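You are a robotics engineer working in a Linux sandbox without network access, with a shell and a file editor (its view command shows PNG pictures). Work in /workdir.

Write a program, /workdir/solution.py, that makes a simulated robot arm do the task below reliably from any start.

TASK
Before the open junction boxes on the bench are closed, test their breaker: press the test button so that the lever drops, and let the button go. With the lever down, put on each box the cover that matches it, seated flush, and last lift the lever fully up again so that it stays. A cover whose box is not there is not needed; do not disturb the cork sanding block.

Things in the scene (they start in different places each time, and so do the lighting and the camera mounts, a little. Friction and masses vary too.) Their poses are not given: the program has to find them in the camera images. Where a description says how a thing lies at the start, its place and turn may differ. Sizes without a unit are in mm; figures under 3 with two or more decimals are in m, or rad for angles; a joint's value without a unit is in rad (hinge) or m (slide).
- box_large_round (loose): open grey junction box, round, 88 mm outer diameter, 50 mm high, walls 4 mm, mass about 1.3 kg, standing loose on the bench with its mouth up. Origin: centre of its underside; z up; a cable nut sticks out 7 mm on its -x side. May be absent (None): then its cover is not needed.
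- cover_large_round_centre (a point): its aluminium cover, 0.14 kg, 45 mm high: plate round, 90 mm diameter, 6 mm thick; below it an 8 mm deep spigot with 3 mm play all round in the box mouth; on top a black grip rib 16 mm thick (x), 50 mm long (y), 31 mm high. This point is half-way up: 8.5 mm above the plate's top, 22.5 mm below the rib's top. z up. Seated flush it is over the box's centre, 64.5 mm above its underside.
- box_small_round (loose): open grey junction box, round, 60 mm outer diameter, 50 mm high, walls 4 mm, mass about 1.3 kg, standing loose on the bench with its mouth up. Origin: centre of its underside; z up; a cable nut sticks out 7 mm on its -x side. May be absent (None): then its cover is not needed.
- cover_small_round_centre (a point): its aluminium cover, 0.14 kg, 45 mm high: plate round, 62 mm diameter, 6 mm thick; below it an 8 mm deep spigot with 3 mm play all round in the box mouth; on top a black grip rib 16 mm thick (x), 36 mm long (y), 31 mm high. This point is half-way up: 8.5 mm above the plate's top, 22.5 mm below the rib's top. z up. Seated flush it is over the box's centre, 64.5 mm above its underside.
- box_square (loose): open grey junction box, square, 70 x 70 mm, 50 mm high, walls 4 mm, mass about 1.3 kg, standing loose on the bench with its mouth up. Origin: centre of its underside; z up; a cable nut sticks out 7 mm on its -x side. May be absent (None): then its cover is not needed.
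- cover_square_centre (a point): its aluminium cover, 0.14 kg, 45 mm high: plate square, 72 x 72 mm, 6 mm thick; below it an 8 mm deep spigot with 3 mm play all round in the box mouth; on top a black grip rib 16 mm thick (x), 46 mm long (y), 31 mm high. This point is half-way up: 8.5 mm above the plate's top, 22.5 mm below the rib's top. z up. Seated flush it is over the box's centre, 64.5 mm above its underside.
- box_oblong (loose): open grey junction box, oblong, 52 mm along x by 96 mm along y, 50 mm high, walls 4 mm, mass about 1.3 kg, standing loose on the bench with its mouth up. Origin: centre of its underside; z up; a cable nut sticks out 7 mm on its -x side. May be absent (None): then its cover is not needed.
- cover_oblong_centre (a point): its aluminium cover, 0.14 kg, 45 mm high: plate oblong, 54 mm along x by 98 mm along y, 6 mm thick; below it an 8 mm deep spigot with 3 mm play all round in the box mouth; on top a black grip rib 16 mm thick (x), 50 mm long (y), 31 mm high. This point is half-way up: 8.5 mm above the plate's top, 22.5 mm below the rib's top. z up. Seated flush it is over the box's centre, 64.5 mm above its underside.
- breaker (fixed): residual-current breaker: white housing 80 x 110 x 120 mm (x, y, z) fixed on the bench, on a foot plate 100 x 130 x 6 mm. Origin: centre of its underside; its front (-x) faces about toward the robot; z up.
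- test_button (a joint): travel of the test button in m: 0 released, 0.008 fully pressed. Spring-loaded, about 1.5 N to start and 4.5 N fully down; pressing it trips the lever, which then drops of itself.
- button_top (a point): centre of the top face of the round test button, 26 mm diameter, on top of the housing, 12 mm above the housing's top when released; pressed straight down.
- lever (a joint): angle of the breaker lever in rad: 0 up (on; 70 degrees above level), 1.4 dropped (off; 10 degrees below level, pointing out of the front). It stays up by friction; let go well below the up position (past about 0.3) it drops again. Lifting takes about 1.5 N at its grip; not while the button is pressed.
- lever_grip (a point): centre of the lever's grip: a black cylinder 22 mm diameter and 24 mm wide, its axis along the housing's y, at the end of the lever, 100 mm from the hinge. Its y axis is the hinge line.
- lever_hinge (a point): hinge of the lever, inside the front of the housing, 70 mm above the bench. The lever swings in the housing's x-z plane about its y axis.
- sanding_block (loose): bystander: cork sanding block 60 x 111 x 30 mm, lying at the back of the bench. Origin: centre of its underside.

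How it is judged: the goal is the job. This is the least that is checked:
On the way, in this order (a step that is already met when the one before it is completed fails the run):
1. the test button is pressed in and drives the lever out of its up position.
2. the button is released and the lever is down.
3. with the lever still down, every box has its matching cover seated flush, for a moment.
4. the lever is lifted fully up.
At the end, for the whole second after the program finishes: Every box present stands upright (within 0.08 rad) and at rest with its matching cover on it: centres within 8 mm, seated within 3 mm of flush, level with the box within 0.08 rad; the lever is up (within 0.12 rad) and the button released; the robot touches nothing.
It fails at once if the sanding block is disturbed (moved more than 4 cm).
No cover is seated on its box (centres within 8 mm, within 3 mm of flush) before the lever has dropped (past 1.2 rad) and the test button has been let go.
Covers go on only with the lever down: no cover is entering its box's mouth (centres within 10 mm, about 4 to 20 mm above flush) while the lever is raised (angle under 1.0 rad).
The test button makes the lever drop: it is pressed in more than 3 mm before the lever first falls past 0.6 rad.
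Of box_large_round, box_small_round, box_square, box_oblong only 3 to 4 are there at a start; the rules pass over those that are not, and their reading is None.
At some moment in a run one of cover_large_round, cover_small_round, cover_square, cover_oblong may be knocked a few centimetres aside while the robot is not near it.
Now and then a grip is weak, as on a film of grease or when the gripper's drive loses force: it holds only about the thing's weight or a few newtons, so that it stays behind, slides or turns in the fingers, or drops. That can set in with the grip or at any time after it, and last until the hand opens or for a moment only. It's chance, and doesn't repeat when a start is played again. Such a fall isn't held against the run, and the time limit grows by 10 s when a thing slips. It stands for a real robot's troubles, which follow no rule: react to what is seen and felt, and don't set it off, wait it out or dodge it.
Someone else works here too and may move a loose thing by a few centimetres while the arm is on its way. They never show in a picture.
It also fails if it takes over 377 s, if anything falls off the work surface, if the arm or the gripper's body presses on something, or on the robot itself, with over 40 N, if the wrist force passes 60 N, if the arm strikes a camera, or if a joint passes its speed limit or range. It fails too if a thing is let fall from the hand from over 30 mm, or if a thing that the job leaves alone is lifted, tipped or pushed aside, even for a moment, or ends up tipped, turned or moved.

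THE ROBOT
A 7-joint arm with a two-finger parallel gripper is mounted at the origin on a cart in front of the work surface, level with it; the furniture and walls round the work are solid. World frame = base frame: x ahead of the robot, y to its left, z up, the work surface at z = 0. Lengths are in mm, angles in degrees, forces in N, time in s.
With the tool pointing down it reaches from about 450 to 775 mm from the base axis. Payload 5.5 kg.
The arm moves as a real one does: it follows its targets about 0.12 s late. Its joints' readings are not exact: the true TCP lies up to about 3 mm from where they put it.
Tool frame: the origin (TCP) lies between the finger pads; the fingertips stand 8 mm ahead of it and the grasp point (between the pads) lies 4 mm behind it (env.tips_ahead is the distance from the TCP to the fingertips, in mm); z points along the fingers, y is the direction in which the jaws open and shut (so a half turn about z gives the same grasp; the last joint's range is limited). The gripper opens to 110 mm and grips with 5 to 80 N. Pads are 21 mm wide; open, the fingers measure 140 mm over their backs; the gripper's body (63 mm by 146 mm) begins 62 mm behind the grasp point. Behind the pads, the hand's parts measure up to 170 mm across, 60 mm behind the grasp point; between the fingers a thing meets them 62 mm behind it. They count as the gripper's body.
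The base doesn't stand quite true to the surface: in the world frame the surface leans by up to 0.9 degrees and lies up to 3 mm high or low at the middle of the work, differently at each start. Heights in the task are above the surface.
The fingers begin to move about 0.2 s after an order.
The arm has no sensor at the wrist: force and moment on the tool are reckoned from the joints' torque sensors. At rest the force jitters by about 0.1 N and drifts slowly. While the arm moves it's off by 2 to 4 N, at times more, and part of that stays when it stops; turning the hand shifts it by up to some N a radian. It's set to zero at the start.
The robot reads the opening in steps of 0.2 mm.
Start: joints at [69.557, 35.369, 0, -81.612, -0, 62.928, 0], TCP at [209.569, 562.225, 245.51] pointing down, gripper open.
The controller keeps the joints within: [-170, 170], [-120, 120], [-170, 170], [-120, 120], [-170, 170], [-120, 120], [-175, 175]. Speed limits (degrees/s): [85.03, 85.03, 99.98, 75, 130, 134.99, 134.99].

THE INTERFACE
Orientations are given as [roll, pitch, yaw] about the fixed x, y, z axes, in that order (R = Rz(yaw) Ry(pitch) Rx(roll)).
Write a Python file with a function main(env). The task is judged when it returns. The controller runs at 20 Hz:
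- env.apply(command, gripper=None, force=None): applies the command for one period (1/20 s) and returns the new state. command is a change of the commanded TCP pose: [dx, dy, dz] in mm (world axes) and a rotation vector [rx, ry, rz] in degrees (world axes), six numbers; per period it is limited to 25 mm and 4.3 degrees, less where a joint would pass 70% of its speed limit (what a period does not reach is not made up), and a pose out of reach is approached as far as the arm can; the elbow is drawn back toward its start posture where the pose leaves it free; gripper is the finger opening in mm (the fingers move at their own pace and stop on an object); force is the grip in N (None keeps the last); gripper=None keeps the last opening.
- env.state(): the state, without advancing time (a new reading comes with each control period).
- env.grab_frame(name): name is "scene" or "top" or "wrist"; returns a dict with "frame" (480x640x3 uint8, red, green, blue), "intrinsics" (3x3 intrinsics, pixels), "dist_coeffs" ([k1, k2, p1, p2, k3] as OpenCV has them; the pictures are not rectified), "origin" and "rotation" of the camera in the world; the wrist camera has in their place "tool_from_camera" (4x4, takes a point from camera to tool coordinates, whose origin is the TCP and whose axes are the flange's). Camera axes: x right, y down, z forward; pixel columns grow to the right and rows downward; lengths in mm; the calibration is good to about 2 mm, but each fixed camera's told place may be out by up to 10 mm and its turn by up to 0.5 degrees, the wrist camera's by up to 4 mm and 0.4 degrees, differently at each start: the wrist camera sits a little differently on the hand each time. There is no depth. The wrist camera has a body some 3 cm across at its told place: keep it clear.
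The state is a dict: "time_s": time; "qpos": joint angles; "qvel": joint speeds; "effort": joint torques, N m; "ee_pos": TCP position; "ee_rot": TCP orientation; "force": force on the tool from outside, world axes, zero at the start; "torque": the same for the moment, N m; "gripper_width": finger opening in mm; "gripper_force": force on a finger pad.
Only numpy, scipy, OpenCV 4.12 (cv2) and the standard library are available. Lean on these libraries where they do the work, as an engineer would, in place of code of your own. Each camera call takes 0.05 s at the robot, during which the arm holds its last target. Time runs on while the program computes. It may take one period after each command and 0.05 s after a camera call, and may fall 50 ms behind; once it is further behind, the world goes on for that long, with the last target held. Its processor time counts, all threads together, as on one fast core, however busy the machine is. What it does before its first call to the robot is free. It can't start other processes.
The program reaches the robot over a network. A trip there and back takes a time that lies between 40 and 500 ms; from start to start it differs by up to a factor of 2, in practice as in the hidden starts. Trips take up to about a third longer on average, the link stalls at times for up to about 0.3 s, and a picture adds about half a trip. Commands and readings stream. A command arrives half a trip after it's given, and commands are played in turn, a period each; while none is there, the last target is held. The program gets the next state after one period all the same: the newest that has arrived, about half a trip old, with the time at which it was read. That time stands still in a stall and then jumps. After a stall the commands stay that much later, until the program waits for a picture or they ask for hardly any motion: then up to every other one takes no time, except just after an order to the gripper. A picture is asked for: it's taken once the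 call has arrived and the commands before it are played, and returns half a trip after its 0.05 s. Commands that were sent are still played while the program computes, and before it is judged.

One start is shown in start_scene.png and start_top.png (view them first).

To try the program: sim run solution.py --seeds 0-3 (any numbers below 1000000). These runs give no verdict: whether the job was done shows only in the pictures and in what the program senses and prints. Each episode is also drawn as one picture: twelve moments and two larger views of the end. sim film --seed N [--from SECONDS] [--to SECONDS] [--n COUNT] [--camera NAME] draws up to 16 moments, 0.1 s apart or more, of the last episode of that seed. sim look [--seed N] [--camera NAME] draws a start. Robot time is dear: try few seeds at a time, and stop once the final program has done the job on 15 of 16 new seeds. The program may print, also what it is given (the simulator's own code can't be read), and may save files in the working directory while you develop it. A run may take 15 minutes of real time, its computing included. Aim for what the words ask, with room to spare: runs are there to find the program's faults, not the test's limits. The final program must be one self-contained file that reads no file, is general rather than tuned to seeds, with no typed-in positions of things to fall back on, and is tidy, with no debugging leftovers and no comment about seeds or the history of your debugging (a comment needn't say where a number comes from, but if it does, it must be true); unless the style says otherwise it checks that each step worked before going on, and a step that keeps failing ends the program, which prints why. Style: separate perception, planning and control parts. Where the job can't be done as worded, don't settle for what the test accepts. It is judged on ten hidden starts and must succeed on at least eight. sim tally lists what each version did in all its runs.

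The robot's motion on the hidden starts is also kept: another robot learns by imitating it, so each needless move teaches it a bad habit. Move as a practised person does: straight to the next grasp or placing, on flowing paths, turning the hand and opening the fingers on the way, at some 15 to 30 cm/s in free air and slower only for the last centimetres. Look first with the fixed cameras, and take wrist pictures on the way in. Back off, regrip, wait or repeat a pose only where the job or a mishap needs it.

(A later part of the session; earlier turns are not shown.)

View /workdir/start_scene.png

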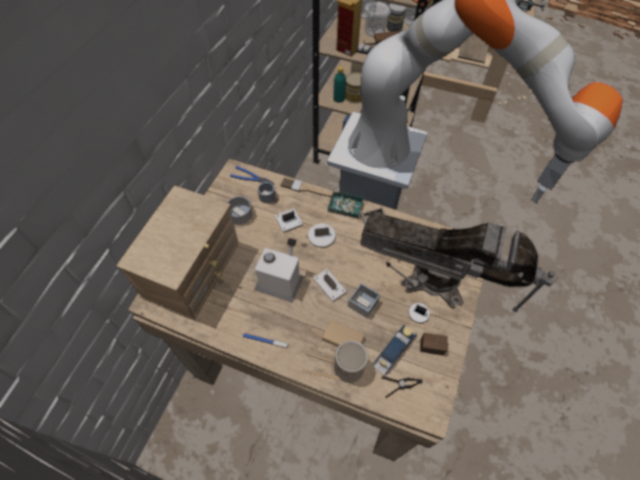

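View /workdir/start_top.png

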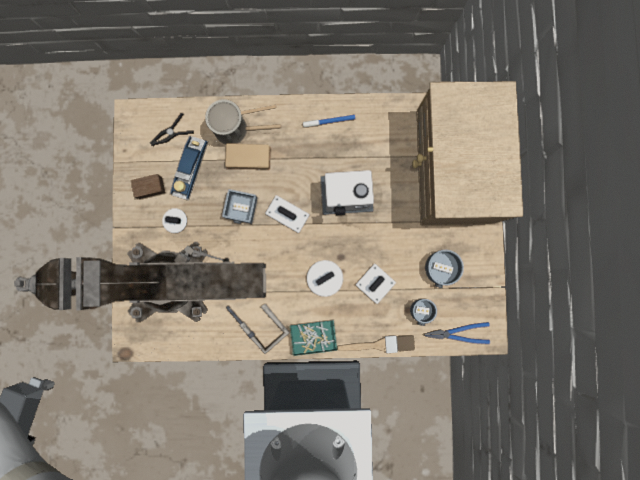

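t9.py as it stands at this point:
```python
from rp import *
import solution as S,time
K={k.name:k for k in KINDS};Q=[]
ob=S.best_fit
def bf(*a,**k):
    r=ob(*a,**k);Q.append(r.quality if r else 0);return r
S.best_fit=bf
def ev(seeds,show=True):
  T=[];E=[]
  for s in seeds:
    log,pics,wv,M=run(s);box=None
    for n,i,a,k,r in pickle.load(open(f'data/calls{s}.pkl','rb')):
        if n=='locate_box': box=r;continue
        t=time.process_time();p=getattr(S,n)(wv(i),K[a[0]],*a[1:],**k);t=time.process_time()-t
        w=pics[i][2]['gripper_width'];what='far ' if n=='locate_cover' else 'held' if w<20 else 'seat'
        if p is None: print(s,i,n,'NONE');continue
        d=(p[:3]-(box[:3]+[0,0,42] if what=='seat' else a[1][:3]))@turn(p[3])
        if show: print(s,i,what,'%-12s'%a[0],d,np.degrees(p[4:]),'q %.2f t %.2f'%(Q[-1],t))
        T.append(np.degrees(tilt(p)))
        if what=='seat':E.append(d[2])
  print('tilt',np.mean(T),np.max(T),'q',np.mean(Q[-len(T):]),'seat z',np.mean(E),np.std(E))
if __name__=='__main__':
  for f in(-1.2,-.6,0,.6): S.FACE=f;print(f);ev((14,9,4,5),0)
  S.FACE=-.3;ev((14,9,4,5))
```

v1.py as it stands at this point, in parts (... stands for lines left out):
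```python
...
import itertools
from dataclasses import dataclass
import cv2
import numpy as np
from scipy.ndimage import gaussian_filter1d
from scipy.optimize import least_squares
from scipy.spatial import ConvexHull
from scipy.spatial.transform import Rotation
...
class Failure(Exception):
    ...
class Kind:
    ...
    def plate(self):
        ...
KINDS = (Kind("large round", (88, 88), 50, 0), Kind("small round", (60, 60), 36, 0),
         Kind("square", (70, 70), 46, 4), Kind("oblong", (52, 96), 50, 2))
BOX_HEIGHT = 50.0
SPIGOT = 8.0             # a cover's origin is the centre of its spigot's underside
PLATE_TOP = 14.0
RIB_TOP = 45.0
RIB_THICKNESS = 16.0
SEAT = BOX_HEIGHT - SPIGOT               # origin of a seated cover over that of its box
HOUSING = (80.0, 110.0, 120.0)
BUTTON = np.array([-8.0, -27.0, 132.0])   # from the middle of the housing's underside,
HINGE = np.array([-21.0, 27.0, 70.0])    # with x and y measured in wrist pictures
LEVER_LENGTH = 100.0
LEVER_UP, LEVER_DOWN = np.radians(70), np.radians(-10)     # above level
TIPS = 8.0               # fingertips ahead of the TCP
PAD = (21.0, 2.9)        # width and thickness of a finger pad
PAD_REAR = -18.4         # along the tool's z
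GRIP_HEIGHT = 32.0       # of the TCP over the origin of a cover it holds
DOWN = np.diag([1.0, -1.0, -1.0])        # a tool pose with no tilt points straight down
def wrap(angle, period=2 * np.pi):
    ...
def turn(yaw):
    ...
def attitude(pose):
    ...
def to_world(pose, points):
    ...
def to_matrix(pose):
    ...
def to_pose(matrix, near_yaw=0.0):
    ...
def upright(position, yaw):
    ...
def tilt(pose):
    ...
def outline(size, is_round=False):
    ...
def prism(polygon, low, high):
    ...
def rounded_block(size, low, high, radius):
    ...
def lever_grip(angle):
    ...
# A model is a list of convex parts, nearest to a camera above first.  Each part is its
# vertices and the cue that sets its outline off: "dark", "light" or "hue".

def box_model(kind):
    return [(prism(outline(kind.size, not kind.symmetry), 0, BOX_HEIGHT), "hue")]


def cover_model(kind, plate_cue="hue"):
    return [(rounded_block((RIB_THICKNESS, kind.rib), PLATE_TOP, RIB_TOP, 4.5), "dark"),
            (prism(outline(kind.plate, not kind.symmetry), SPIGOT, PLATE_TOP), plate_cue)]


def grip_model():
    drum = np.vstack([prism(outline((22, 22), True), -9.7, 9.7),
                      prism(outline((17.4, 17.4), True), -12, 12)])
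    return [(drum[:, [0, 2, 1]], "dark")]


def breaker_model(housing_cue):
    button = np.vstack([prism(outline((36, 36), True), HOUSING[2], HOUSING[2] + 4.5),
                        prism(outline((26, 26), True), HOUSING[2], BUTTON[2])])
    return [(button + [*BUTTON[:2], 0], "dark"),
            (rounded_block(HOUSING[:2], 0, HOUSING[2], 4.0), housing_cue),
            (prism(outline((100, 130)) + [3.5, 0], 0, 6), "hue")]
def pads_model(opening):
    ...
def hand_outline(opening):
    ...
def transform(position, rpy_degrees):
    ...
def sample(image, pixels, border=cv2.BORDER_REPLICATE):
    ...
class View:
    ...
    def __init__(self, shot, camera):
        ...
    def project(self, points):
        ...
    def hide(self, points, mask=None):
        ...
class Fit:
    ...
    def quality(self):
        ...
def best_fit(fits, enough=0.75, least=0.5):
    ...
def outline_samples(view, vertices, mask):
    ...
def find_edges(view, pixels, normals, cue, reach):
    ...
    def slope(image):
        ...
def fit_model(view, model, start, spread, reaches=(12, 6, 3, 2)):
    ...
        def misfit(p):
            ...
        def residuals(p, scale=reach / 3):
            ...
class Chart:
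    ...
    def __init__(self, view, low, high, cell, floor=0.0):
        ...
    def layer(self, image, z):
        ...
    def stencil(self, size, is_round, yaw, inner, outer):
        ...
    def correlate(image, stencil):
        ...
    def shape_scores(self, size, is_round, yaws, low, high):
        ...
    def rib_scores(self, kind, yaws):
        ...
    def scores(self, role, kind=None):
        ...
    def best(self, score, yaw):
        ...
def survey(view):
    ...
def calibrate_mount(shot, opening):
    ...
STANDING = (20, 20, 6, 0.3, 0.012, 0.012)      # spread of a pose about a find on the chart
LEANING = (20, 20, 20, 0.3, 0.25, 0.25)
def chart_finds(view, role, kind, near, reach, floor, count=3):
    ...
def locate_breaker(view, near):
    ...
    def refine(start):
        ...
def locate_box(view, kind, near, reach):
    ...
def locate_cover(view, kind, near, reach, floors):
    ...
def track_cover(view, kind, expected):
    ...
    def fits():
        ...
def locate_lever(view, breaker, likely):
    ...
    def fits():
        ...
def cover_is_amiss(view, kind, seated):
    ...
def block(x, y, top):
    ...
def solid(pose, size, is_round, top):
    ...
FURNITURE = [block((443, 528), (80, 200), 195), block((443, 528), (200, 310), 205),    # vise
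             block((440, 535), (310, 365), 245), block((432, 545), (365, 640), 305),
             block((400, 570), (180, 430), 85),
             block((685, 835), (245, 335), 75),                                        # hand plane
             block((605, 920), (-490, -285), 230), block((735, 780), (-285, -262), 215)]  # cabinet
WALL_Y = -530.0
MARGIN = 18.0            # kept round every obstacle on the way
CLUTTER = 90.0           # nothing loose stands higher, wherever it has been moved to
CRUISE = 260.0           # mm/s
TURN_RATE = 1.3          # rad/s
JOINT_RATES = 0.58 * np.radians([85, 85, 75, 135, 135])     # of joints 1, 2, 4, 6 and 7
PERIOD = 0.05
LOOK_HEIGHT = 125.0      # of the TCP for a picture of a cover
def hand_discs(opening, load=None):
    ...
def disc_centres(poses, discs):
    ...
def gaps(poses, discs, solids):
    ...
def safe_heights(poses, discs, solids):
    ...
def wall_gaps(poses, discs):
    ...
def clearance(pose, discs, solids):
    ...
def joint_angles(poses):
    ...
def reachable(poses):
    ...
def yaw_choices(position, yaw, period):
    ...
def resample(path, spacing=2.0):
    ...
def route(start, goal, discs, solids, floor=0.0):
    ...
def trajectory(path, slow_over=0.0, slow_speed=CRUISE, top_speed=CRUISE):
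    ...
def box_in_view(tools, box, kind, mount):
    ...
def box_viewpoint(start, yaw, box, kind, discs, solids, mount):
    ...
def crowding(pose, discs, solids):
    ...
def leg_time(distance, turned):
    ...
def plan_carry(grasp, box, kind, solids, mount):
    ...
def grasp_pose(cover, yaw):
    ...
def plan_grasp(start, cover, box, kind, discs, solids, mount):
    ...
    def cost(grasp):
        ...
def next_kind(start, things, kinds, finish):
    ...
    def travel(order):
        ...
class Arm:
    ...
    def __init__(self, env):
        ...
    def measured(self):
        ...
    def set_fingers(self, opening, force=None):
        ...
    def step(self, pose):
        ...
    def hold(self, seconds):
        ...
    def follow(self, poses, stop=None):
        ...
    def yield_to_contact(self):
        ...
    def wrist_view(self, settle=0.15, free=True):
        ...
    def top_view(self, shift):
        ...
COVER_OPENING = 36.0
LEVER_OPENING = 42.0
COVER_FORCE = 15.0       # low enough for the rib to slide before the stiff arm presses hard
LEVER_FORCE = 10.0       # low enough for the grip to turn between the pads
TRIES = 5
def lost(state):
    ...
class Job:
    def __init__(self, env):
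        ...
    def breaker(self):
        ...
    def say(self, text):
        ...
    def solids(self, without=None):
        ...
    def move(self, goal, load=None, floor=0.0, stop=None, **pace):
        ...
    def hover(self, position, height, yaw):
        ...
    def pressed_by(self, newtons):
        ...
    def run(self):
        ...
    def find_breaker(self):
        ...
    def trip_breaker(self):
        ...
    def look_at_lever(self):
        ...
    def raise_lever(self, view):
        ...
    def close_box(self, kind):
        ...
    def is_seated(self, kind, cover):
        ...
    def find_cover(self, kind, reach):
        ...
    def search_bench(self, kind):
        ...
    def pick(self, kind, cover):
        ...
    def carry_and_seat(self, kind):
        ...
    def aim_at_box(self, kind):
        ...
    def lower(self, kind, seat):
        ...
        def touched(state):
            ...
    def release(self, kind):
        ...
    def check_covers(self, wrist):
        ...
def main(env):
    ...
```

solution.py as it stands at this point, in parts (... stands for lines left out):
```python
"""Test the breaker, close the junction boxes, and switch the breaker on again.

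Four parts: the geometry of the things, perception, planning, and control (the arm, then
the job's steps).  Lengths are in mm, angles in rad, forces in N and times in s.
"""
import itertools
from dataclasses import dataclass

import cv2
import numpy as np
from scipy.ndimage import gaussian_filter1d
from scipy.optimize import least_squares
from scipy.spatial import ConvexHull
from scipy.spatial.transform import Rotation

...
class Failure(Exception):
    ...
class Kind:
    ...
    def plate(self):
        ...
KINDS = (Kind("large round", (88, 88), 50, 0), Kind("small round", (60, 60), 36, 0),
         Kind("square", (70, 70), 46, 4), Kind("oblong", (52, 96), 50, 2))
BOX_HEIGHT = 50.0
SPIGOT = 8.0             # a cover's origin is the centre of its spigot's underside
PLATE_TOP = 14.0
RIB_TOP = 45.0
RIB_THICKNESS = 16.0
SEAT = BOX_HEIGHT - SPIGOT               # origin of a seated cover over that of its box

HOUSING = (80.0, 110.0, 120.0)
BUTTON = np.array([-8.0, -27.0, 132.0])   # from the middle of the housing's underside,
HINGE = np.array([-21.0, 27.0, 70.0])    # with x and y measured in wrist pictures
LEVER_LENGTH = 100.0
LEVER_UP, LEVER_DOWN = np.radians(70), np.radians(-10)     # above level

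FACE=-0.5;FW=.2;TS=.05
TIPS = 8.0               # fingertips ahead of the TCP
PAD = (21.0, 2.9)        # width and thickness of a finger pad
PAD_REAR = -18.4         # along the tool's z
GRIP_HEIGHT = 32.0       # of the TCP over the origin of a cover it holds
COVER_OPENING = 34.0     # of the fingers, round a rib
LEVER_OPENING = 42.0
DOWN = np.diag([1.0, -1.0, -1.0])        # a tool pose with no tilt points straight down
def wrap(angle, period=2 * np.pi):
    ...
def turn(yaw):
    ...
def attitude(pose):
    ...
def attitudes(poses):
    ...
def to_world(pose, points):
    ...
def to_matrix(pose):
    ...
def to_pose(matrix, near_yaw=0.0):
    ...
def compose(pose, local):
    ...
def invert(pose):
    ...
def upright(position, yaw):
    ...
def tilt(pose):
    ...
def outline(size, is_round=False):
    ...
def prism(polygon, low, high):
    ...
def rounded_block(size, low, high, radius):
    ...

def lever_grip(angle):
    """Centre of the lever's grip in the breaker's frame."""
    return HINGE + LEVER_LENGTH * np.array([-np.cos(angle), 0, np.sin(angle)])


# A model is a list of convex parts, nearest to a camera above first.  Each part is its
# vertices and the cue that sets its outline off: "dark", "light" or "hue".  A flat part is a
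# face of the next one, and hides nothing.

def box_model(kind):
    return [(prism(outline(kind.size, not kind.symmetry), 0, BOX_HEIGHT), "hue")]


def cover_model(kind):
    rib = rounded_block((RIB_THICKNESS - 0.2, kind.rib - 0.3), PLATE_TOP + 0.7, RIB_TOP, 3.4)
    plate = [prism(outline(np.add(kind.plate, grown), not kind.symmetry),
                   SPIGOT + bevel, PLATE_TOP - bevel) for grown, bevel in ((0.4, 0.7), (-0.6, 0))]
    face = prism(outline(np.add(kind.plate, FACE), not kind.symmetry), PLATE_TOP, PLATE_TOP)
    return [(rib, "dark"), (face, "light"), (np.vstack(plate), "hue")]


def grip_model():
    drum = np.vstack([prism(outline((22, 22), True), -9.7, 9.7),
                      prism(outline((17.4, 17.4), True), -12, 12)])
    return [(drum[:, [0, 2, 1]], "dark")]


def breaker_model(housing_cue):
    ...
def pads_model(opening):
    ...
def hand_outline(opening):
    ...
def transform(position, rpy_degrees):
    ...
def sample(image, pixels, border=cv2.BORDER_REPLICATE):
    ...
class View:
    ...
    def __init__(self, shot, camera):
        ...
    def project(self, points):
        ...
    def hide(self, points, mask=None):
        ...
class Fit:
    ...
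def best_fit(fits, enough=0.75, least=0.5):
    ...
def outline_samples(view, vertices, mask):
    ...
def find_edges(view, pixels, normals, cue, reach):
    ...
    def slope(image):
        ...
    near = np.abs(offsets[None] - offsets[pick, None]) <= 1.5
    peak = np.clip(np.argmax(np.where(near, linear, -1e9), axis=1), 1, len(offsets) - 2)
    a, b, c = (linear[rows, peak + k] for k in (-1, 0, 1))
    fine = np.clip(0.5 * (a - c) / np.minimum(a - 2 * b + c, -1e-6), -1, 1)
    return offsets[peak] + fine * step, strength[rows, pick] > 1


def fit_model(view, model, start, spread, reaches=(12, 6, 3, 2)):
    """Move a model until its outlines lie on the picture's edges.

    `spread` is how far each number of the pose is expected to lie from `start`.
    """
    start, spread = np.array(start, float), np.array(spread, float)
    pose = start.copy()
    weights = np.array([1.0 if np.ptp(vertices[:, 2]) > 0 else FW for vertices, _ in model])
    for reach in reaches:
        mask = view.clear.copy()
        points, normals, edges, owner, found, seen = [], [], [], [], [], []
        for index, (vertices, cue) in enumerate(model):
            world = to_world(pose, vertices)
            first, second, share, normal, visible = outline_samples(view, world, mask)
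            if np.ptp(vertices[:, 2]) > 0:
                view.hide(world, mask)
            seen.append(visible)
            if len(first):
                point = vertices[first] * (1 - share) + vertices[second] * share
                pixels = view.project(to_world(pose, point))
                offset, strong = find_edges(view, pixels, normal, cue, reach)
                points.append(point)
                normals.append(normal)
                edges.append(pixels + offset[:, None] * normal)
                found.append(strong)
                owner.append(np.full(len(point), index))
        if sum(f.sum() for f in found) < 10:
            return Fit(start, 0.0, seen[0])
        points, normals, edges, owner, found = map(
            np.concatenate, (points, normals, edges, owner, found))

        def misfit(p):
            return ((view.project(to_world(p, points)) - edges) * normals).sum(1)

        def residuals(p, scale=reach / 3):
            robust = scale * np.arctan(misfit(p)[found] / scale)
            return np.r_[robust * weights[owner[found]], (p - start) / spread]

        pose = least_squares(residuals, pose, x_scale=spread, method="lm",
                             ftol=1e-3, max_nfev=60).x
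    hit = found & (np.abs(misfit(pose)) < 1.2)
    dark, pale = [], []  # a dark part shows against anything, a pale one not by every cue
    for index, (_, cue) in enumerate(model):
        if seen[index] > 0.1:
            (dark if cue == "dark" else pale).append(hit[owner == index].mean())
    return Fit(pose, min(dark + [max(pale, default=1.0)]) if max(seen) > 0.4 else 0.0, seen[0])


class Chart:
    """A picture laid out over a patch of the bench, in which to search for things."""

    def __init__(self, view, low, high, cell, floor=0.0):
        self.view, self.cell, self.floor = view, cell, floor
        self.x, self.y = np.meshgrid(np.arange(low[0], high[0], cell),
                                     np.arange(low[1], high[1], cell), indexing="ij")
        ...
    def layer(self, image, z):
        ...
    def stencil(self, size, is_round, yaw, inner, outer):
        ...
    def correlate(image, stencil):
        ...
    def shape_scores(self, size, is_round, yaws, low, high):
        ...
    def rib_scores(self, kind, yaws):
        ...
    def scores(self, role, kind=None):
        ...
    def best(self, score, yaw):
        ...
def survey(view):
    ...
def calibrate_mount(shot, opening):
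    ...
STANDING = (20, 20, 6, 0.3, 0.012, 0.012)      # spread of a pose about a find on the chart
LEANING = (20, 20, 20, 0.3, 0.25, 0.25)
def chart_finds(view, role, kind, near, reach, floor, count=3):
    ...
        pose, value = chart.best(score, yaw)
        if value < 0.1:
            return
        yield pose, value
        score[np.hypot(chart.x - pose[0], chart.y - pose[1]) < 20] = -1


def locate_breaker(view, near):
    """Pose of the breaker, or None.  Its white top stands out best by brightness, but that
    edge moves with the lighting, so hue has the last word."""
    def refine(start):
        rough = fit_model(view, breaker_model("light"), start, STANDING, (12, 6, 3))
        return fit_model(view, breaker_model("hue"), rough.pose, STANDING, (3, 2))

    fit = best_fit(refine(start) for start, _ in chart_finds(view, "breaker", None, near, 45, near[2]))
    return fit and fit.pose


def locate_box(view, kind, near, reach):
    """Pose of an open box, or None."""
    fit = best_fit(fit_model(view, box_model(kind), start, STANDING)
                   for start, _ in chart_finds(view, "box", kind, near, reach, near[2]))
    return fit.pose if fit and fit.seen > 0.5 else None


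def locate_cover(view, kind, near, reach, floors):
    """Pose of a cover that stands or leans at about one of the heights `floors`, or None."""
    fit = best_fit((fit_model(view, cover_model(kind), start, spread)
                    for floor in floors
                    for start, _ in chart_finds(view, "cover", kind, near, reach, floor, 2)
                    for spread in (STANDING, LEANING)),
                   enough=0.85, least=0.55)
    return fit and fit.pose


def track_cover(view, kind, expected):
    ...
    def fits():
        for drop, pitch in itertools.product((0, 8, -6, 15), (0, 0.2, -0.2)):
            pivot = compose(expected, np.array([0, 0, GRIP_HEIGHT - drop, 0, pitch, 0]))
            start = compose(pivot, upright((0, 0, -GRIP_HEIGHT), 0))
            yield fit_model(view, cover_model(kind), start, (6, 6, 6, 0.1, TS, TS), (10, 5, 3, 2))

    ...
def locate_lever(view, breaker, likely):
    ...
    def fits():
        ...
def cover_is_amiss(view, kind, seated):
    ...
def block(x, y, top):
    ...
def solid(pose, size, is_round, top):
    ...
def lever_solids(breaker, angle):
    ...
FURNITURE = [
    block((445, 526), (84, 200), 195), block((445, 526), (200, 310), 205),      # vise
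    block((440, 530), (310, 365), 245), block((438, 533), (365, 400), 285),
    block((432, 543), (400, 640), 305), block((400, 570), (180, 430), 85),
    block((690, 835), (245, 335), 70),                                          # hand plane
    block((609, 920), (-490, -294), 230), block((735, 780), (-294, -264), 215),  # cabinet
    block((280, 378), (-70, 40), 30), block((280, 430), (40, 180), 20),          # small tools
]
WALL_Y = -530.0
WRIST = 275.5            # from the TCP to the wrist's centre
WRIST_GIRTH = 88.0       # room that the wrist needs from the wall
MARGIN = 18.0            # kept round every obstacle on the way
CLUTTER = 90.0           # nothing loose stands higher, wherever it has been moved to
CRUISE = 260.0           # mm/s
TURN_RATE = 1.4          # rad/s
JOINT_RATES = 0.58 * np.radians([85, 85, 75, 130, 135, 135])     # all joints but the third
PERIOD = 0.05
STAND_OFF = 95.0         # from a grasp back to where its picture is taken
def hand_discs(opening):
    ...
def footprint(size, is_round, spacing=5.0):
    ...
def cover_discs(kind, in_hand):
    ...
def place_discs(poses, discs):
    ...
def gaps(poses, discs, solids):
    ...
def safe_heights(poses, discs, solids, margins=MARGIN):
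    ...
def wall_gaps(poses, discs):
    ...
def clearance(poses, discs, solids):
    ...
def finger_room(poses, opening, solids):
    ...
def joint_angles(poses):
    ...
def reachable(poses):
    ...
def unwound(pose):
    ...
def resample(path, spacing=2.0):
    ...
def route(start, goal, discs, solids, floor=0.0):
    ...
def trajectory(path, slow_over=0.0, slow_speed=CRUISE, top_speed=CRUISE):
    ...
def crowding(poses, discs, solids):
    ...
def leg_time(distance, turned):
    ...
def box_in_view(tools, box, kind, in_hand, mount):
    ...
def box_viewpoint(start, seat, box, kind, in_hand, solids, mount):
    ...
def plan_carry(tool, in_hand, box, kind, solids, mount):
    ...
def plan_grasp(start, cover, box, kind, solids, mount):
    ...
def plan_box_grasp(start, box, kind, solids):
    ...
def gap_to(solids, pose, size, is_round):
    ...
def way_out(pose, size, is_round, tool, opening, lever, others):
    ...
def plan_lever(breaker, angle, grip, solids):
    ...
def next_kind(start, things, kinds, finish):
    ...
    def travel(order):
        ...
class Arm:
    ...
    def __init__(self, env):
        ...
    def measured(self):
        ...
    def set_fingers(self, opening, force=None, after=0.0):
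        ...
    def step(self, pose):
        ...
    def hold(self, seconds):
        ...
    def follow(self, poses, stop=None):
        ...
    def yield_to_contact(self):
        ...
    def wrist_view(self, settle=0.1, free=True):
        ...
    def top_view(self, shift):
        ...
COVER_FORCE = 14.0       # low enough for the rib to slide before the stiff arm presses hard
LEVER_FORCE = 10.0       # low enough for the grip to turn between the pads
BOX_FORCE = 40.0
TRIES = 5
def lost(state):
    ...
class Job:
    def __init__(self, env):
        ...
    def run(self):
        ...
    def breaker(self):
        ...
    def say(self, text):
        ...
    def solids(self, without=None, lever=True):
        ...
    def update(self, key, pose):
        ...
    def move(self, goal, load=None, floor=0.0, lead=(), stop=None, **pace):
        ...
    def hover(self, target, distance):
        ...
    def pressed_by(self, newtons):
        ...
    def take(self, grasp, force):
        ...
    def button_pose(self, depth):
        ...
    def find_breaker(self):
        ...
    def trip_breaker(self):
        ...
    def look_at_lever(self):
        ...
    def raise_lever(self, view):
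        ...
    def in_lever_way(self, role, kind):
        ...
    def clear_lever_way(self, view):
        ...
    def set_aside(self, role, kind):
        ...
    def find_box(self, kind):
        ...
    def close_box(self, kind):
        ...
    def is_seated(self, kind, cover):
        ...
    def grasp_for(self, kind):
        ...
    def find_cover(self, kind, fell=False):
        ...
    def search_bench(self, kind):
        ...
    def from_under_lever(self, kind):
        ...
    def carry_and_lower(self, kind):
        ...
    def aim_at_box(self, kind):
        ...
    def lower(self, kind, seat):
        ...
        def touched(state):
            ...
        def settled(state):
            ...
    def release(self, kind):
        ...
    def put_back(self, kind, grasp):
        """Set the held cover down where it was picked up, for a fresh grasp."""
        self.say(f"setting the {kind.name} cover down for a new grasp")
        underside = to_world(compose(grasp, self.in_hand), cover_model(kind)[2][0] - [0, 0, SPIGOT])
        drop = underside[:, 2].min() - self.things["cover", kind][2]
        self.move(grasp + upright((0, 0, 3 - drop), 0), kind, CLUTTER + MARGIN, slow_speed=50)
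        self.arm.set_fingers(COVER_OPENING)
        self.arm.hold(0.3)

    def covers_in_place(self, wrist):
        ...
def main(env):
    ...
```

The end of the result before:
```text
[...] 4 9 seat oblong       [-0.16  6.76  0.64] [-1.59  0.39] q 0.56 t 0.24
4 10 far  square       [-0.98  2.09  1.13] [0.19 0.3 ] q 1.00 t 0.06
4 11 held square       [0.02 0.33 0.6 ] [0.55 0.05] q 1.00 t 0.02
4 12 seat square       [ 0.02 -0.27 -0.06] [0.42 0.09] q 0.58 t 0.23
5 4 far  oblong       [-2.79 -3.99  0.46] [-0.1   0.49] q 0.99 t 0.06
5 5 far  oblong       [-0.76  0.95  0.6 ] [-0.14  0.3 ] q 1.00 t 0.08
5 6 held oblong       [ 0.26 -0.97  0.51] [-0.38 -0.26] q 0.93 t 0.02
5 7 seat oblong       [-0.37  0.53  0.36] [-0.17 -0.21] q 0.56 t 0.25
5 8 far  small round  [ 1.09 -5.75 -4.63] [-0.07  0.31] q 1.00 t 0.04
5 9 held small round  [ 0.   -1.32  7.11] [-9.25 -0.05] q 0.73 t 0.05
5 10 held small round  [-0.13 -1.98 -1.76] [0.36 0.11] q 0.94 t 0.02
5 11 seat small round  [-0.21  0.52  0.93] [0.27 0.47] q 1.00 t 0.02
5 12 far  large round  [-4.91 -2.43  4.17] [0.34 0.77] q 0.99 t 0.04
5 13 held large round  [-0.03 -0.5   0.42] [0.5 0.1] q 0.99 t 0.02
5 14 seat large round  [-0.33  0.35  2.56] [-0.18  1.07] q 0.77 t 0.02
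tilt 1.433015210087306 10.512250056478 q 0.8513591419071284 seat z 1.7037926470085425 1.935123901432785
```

```bash
cd /workdir; python3 - <<'E'
s=open('solution.py').read()
def rep(a,b):
    global s
    assert a in s,a
    s=s.replace(a,b)
rep("robust * weights[owner[found]]","robust")
rep("    weights = np.array([1.0 if np.ptp(vertices[:, 2]) > 0 else FW for vertices, _ in model])\n","")
rep("FACE=-0.5;FW=.2;TS=.05","FACE=-0.5;TS=.05;RR=(3,2)")
rep("            if np.ptp(vertices[:, 2]) > 0:\n                view.hide(world, mask)\n","            view.hide(world, mask)\n")
rep('''or "hue".  A flat part is a\n# face of the next one, and hides nothing.\n''','''or "hue".\n''')
a=s.index("def cover_model");b=s.index("def grip_model")
s=s[:a]+'''def cover_model(kind, plate_cue="hue"):
    """Hue sets off the whole plate, brightness only its top face."""
    rib = rounded_block((RIB_THICKNESS - 0.2, kind.rib - 0.3), PLATE_TOP + 0.7, RIB_TOP, 3.4)
    layers = [(-0.6, PLATE_TOP, PLATE_TOP)]
    if plate_cue == "hue":
        layers = [(-0.6, SPIGOT, PLATE_TOP), (0.4, SPIGOT + 0.7, PLATE_TOP - 0.7)]
    plate = [prism(outline(np.add(kind.plate, grown), not kind.symmetry), low, high)
             for grown, low, high in layers]
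    return [(rib, "dark"), (np.vstack(plate), plate_cue)]


'''+s[b:]
a=s.index("    dark, pale = [], []");b=s.index("class Chart")
s=s[:a]+'''    support = [hit[owner == index].mean() for index, share in enumerate(seen) if share > 0.1]
    return Fit(pose, min(support) if max(seen) > 0.4 else 0.0, seen[0])


def fit_pale(view, model_for, start, spread, expected=None):
    """Fit a pale thing.  Brightness tells its top from other grey things close by, but that
    edge moves with the lighting, so hue has the last word."""
    expected = start if expected is None else expected
    rough = fit_model(view, model_for("light"), start, spread, (11, 5, 2), expected)
    fine = fit_model(view, model_for("hue"), rough.pose, spread, RR, expected)
    return Fit(fine.pose, max(rough.quality, fine.quality), fine.seen)


'''+s[b:]
rep("reaches=(12, 6, 3, 2)):","reaches=(12, 6, 3, 2), expected=None):")
rep("is expected to lie from `start`.","may lie from `expected`, or else from `start`.")
rep("    pose = start.copy()\n","    expected = start if expected is None else expected\n    pose = start.copy()\n")
rep("(p - start) / spread","(p - expected) / spread")
a=s.index("def locate_breaker");b=s.index("def locate_box")
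s=s[:a]+'''def locate_breaker(view, near):
    """Pose of the breaker, or None."""
    fit = best_fit(fit_pale(view, breaker_model, start, STANDING)
                   for start, _ in chart_finds(view, "breaker", None, near, 45, near[2]))
    return fit and fit.pose


'''+s[b:]
rep("fit_model(view, cover_model(kind), start, spread)","fit_pale(view, partial(cover_model, kind), start, spread)")
rep("yield fit_model(view, cover_model(kind), start, (6, 6, 6, 0.1, TS, TS), (10, 5, 3, 2))","yield fit_pale(view, partial(cover_model, kind), start, (6, 6, 6, 0.1, TS, TS), expected)")
rep("from dataclasses import dataclass\n","from dataclasses import dataclass\nfrom functools import partial\n")
rep("cover_model(kind)[2][0]","cover_model(kind)[1][0]")
open('solution.py','w').write(s)
E
python3 - <<'E'
from t9 import *
for rr in((3,2),(4,2),(4,3,2),(5,3,2)):
  for ts in (.02,.05): S.RR=rr;S.TS=ts;print(rr,ts,end=' ');ev((14,9,4,5),0)
S.RR=(4,3,2);S.TS=.03;ev((14,9,4,5))
E
```

```text
(3, 2) 0.02 tilt 0.5324172619539314 1.603150535508538 q 0.9010839747445369 seat z 1.1044366475099576 1.1054690082189529
(3, 2) 0.05 tilt 0.6510712332838507 2.5400476550523603 q 0.901126916070891 seat z 1.105758276491684 1.0670193647193715
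(4, 2) 0.02 tilt 0.5305203508132719 1.5780802716298503 q 0.9001504736445697 seat z 1.101868834131189 1.1069527121779914
(4, 2) 0.05 tilt 0.6559003373685333 2.5445464255426895 q 0.9008029785583318 seat z 1.1061560932639536 1.0656100369097845
(4, 3, 2) 0.02 tilt 0.5355937835007514 1.562482498765637 q 0.9018448937479826 seat z 1.1045426568910994 1.108973523970195
(4, 3, 2) 0.05 tilt 0.660351566498314 2.452117697696069 q 0.901700342582402 seat z 1.1083943791878927 1.0626677506186446
(5, 3, 2) 0.02 tilt 0.5351927619974144 1.5653117412209705 q 0.9017550790525714 seat z 1.1060902207319254 1.1120916614573213
(5, 3, 2) 0.05 tilt 0.6604661173951709 2.4353274689133273 q 0.9010221858454937 seat z 1.1067830266768757 1.060299076046069
14 6 far  square       [-2.23  3.03 -1.15] [-0.46 -0.07] q 0.99 t 0.07
14 7 held square       [ 0.05 -0.8   0.41] [-2.1  -0.11] q 0.77 t 0.03
14 8 seat square       [0.33 0.15 0.3 ] [-0.21 -0.68] q 0.75 t 0.03
14 9 far  oblong       [-2.86  0.29 -1.96] [-0.91 -0.25] q 0.84 t 0.30
14 10 held oblong       [-0.22 -0.38  0.45] [-1.13  0.21] q 0.69 t 0.25
14 11 seat oblong       [ 0.23 -0.02  0.09] [-0.8  -0.49] q 0.80 t 0.03
14 12 far  large round  [-0.16  1.07 -3.24] [-0.2  -0.59] q 1.00 t 0.05
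14 13 held large round  [ 0.1  -0.23  0.86] [ 0.21 -0.22] q 0.87 t 0.03
14 14 seat large round  [0.09 0.52 1.62] [ 0.5  -0.27] q 0.62 t 0.33
9 4 far  square       [ 0.42 -0.65  2.59] [-0.06  0.35] q 0.96 t 0.06
9 5 held square       [-0.22 -0.03  0.64] [-0.36  0.26] q 0.95 t 0.02
9 6 seat square       [-0.08  0.45  0.79] [-0.46  0.15] q 0.81 t 0.02
9 7 far  oblong       [-0.75  3.45  0.78] [-0.05  0.23] q 0.99 t 0.06
9 8 far  oblong       [0.18 2.42 0.7 ] [0.2 0.3] q 1.00 t 0.09
9 9 held oblong       [ 0.17 -1.46  0.04] [-0.27 -0.09] q 0.87 t 0.02
9 10 seat oblong       [0.05 0.17 1.24] [-0.08 -0.63] q 0.76 t 0.02
9 11 far  large round  [-24.37   4.97  -2.57] [-0.28  0.23] q 0.99 t 0.05
9 12 held large round  [-0.2   0.23  0.52] [-0.34  0.05] q 0.93 t 0.02
9 13 seat large round  [-0.05 -0.24  1.02] [-0.34  0.45] q 0.79 t 0.02
9 14 far  small round  [ 4.08  5.33 -4.42] [0.09 0.17] q 0.94 t 0.05
9 15 held small round  [-0.07  0.57  1.98] [ 0.94 -0.13] q 0.89 t 0.02
9 16 seat small round  [ 0.31 -1.42  4.16] [-0.1  -0.43] q 0.97 t 0.02
9 17 far  small round  [ 0.02 -3.17 -4.82] [-0.22  0.5 ] q 0.99 t 0.05
4 4 far  small round  [-0.08  0.06  0.81] [-0.36 -0.31] q 1.00 t 0.05
4 5 held small round  [-0.15 -0.35 -0.01] [-0.76 -0.05] q 0.92 t 0.02
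4 6 seat small round  [-0.18  0.88  0.82] [0.15 0.23] q 0.89 t 0.02
4 7 far  oblong       [-1.4   4.39 -0.68] [-0.36  0.19] q 0.99 t 0.06
4 8 held oblong       [-0.18 -0.34  0.02] [-0.06  0.2 ] q 0.85 t 0.02
4 9 seat oblong       [-0.1  -0.26  0.62] [-1.35  0.33] q 0.87 t 0.02
4 10 far  square       [-0.98  2.1   1.14] [0.19 0.3 ] q 1.00 t 0.06
4 11 held square       [0.02 0.36 0.61] [0.64 0.05] q 0.99 t 0.02
4 12 seat square       [ 0.02 -0.29 -0.04] [0.4  0.09] q 0.86 t 0.03
5 4 far  oblong       [-2.79 -3.99  0.45] [-0.1   0.49] q 0.99 t 0.06
5 5 far  oblong       [-0.76  0.95  0.61] [-0.13  0.31] q 1.00 t 0.09
5 6 held oblong       [ 0.26 -1.02  0.57] [-0.52 -0.28] q 0.93 t 0.07
5 7 seat oblong       [-0.37  0.52  0.35] [-0.16 -0.21] q 0.72 t 0.02
5 8 far  small round  [ 1.09 -5.75 -4.64] [-0.06  0.32] q 1.00 t 0.05
5 9 held small round  [ 0.25 -0.2   1.99] [-0.26 -0.72] q 0.86 t 0.02
5 10 held small round  [-0.14 -1.96 -1.97] [0.6  0.11] q 0.98 t 0.02
5 11 seat small round  [-0.25  0.58  0.98] [0.44 0.54] q 1.00 t 0.02
5 12 far  large round  [-4.91 -2.44  4.15] [0.34 0.77] q 0.99 t 0.05
5 13 held large round  [-0.03 -0.47  0.42] [0.61 0.11] q 0.99 t 0.02
5 14 seat large round  [-0.34  0.33  2.54] [-0.2   1.08] q 0.78 t 0.02
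tilt 0.5943424965634132 2.1005670843178508 q 0.9012631454529288 seat z 1.1136843870820243 1.0979066948567677
```

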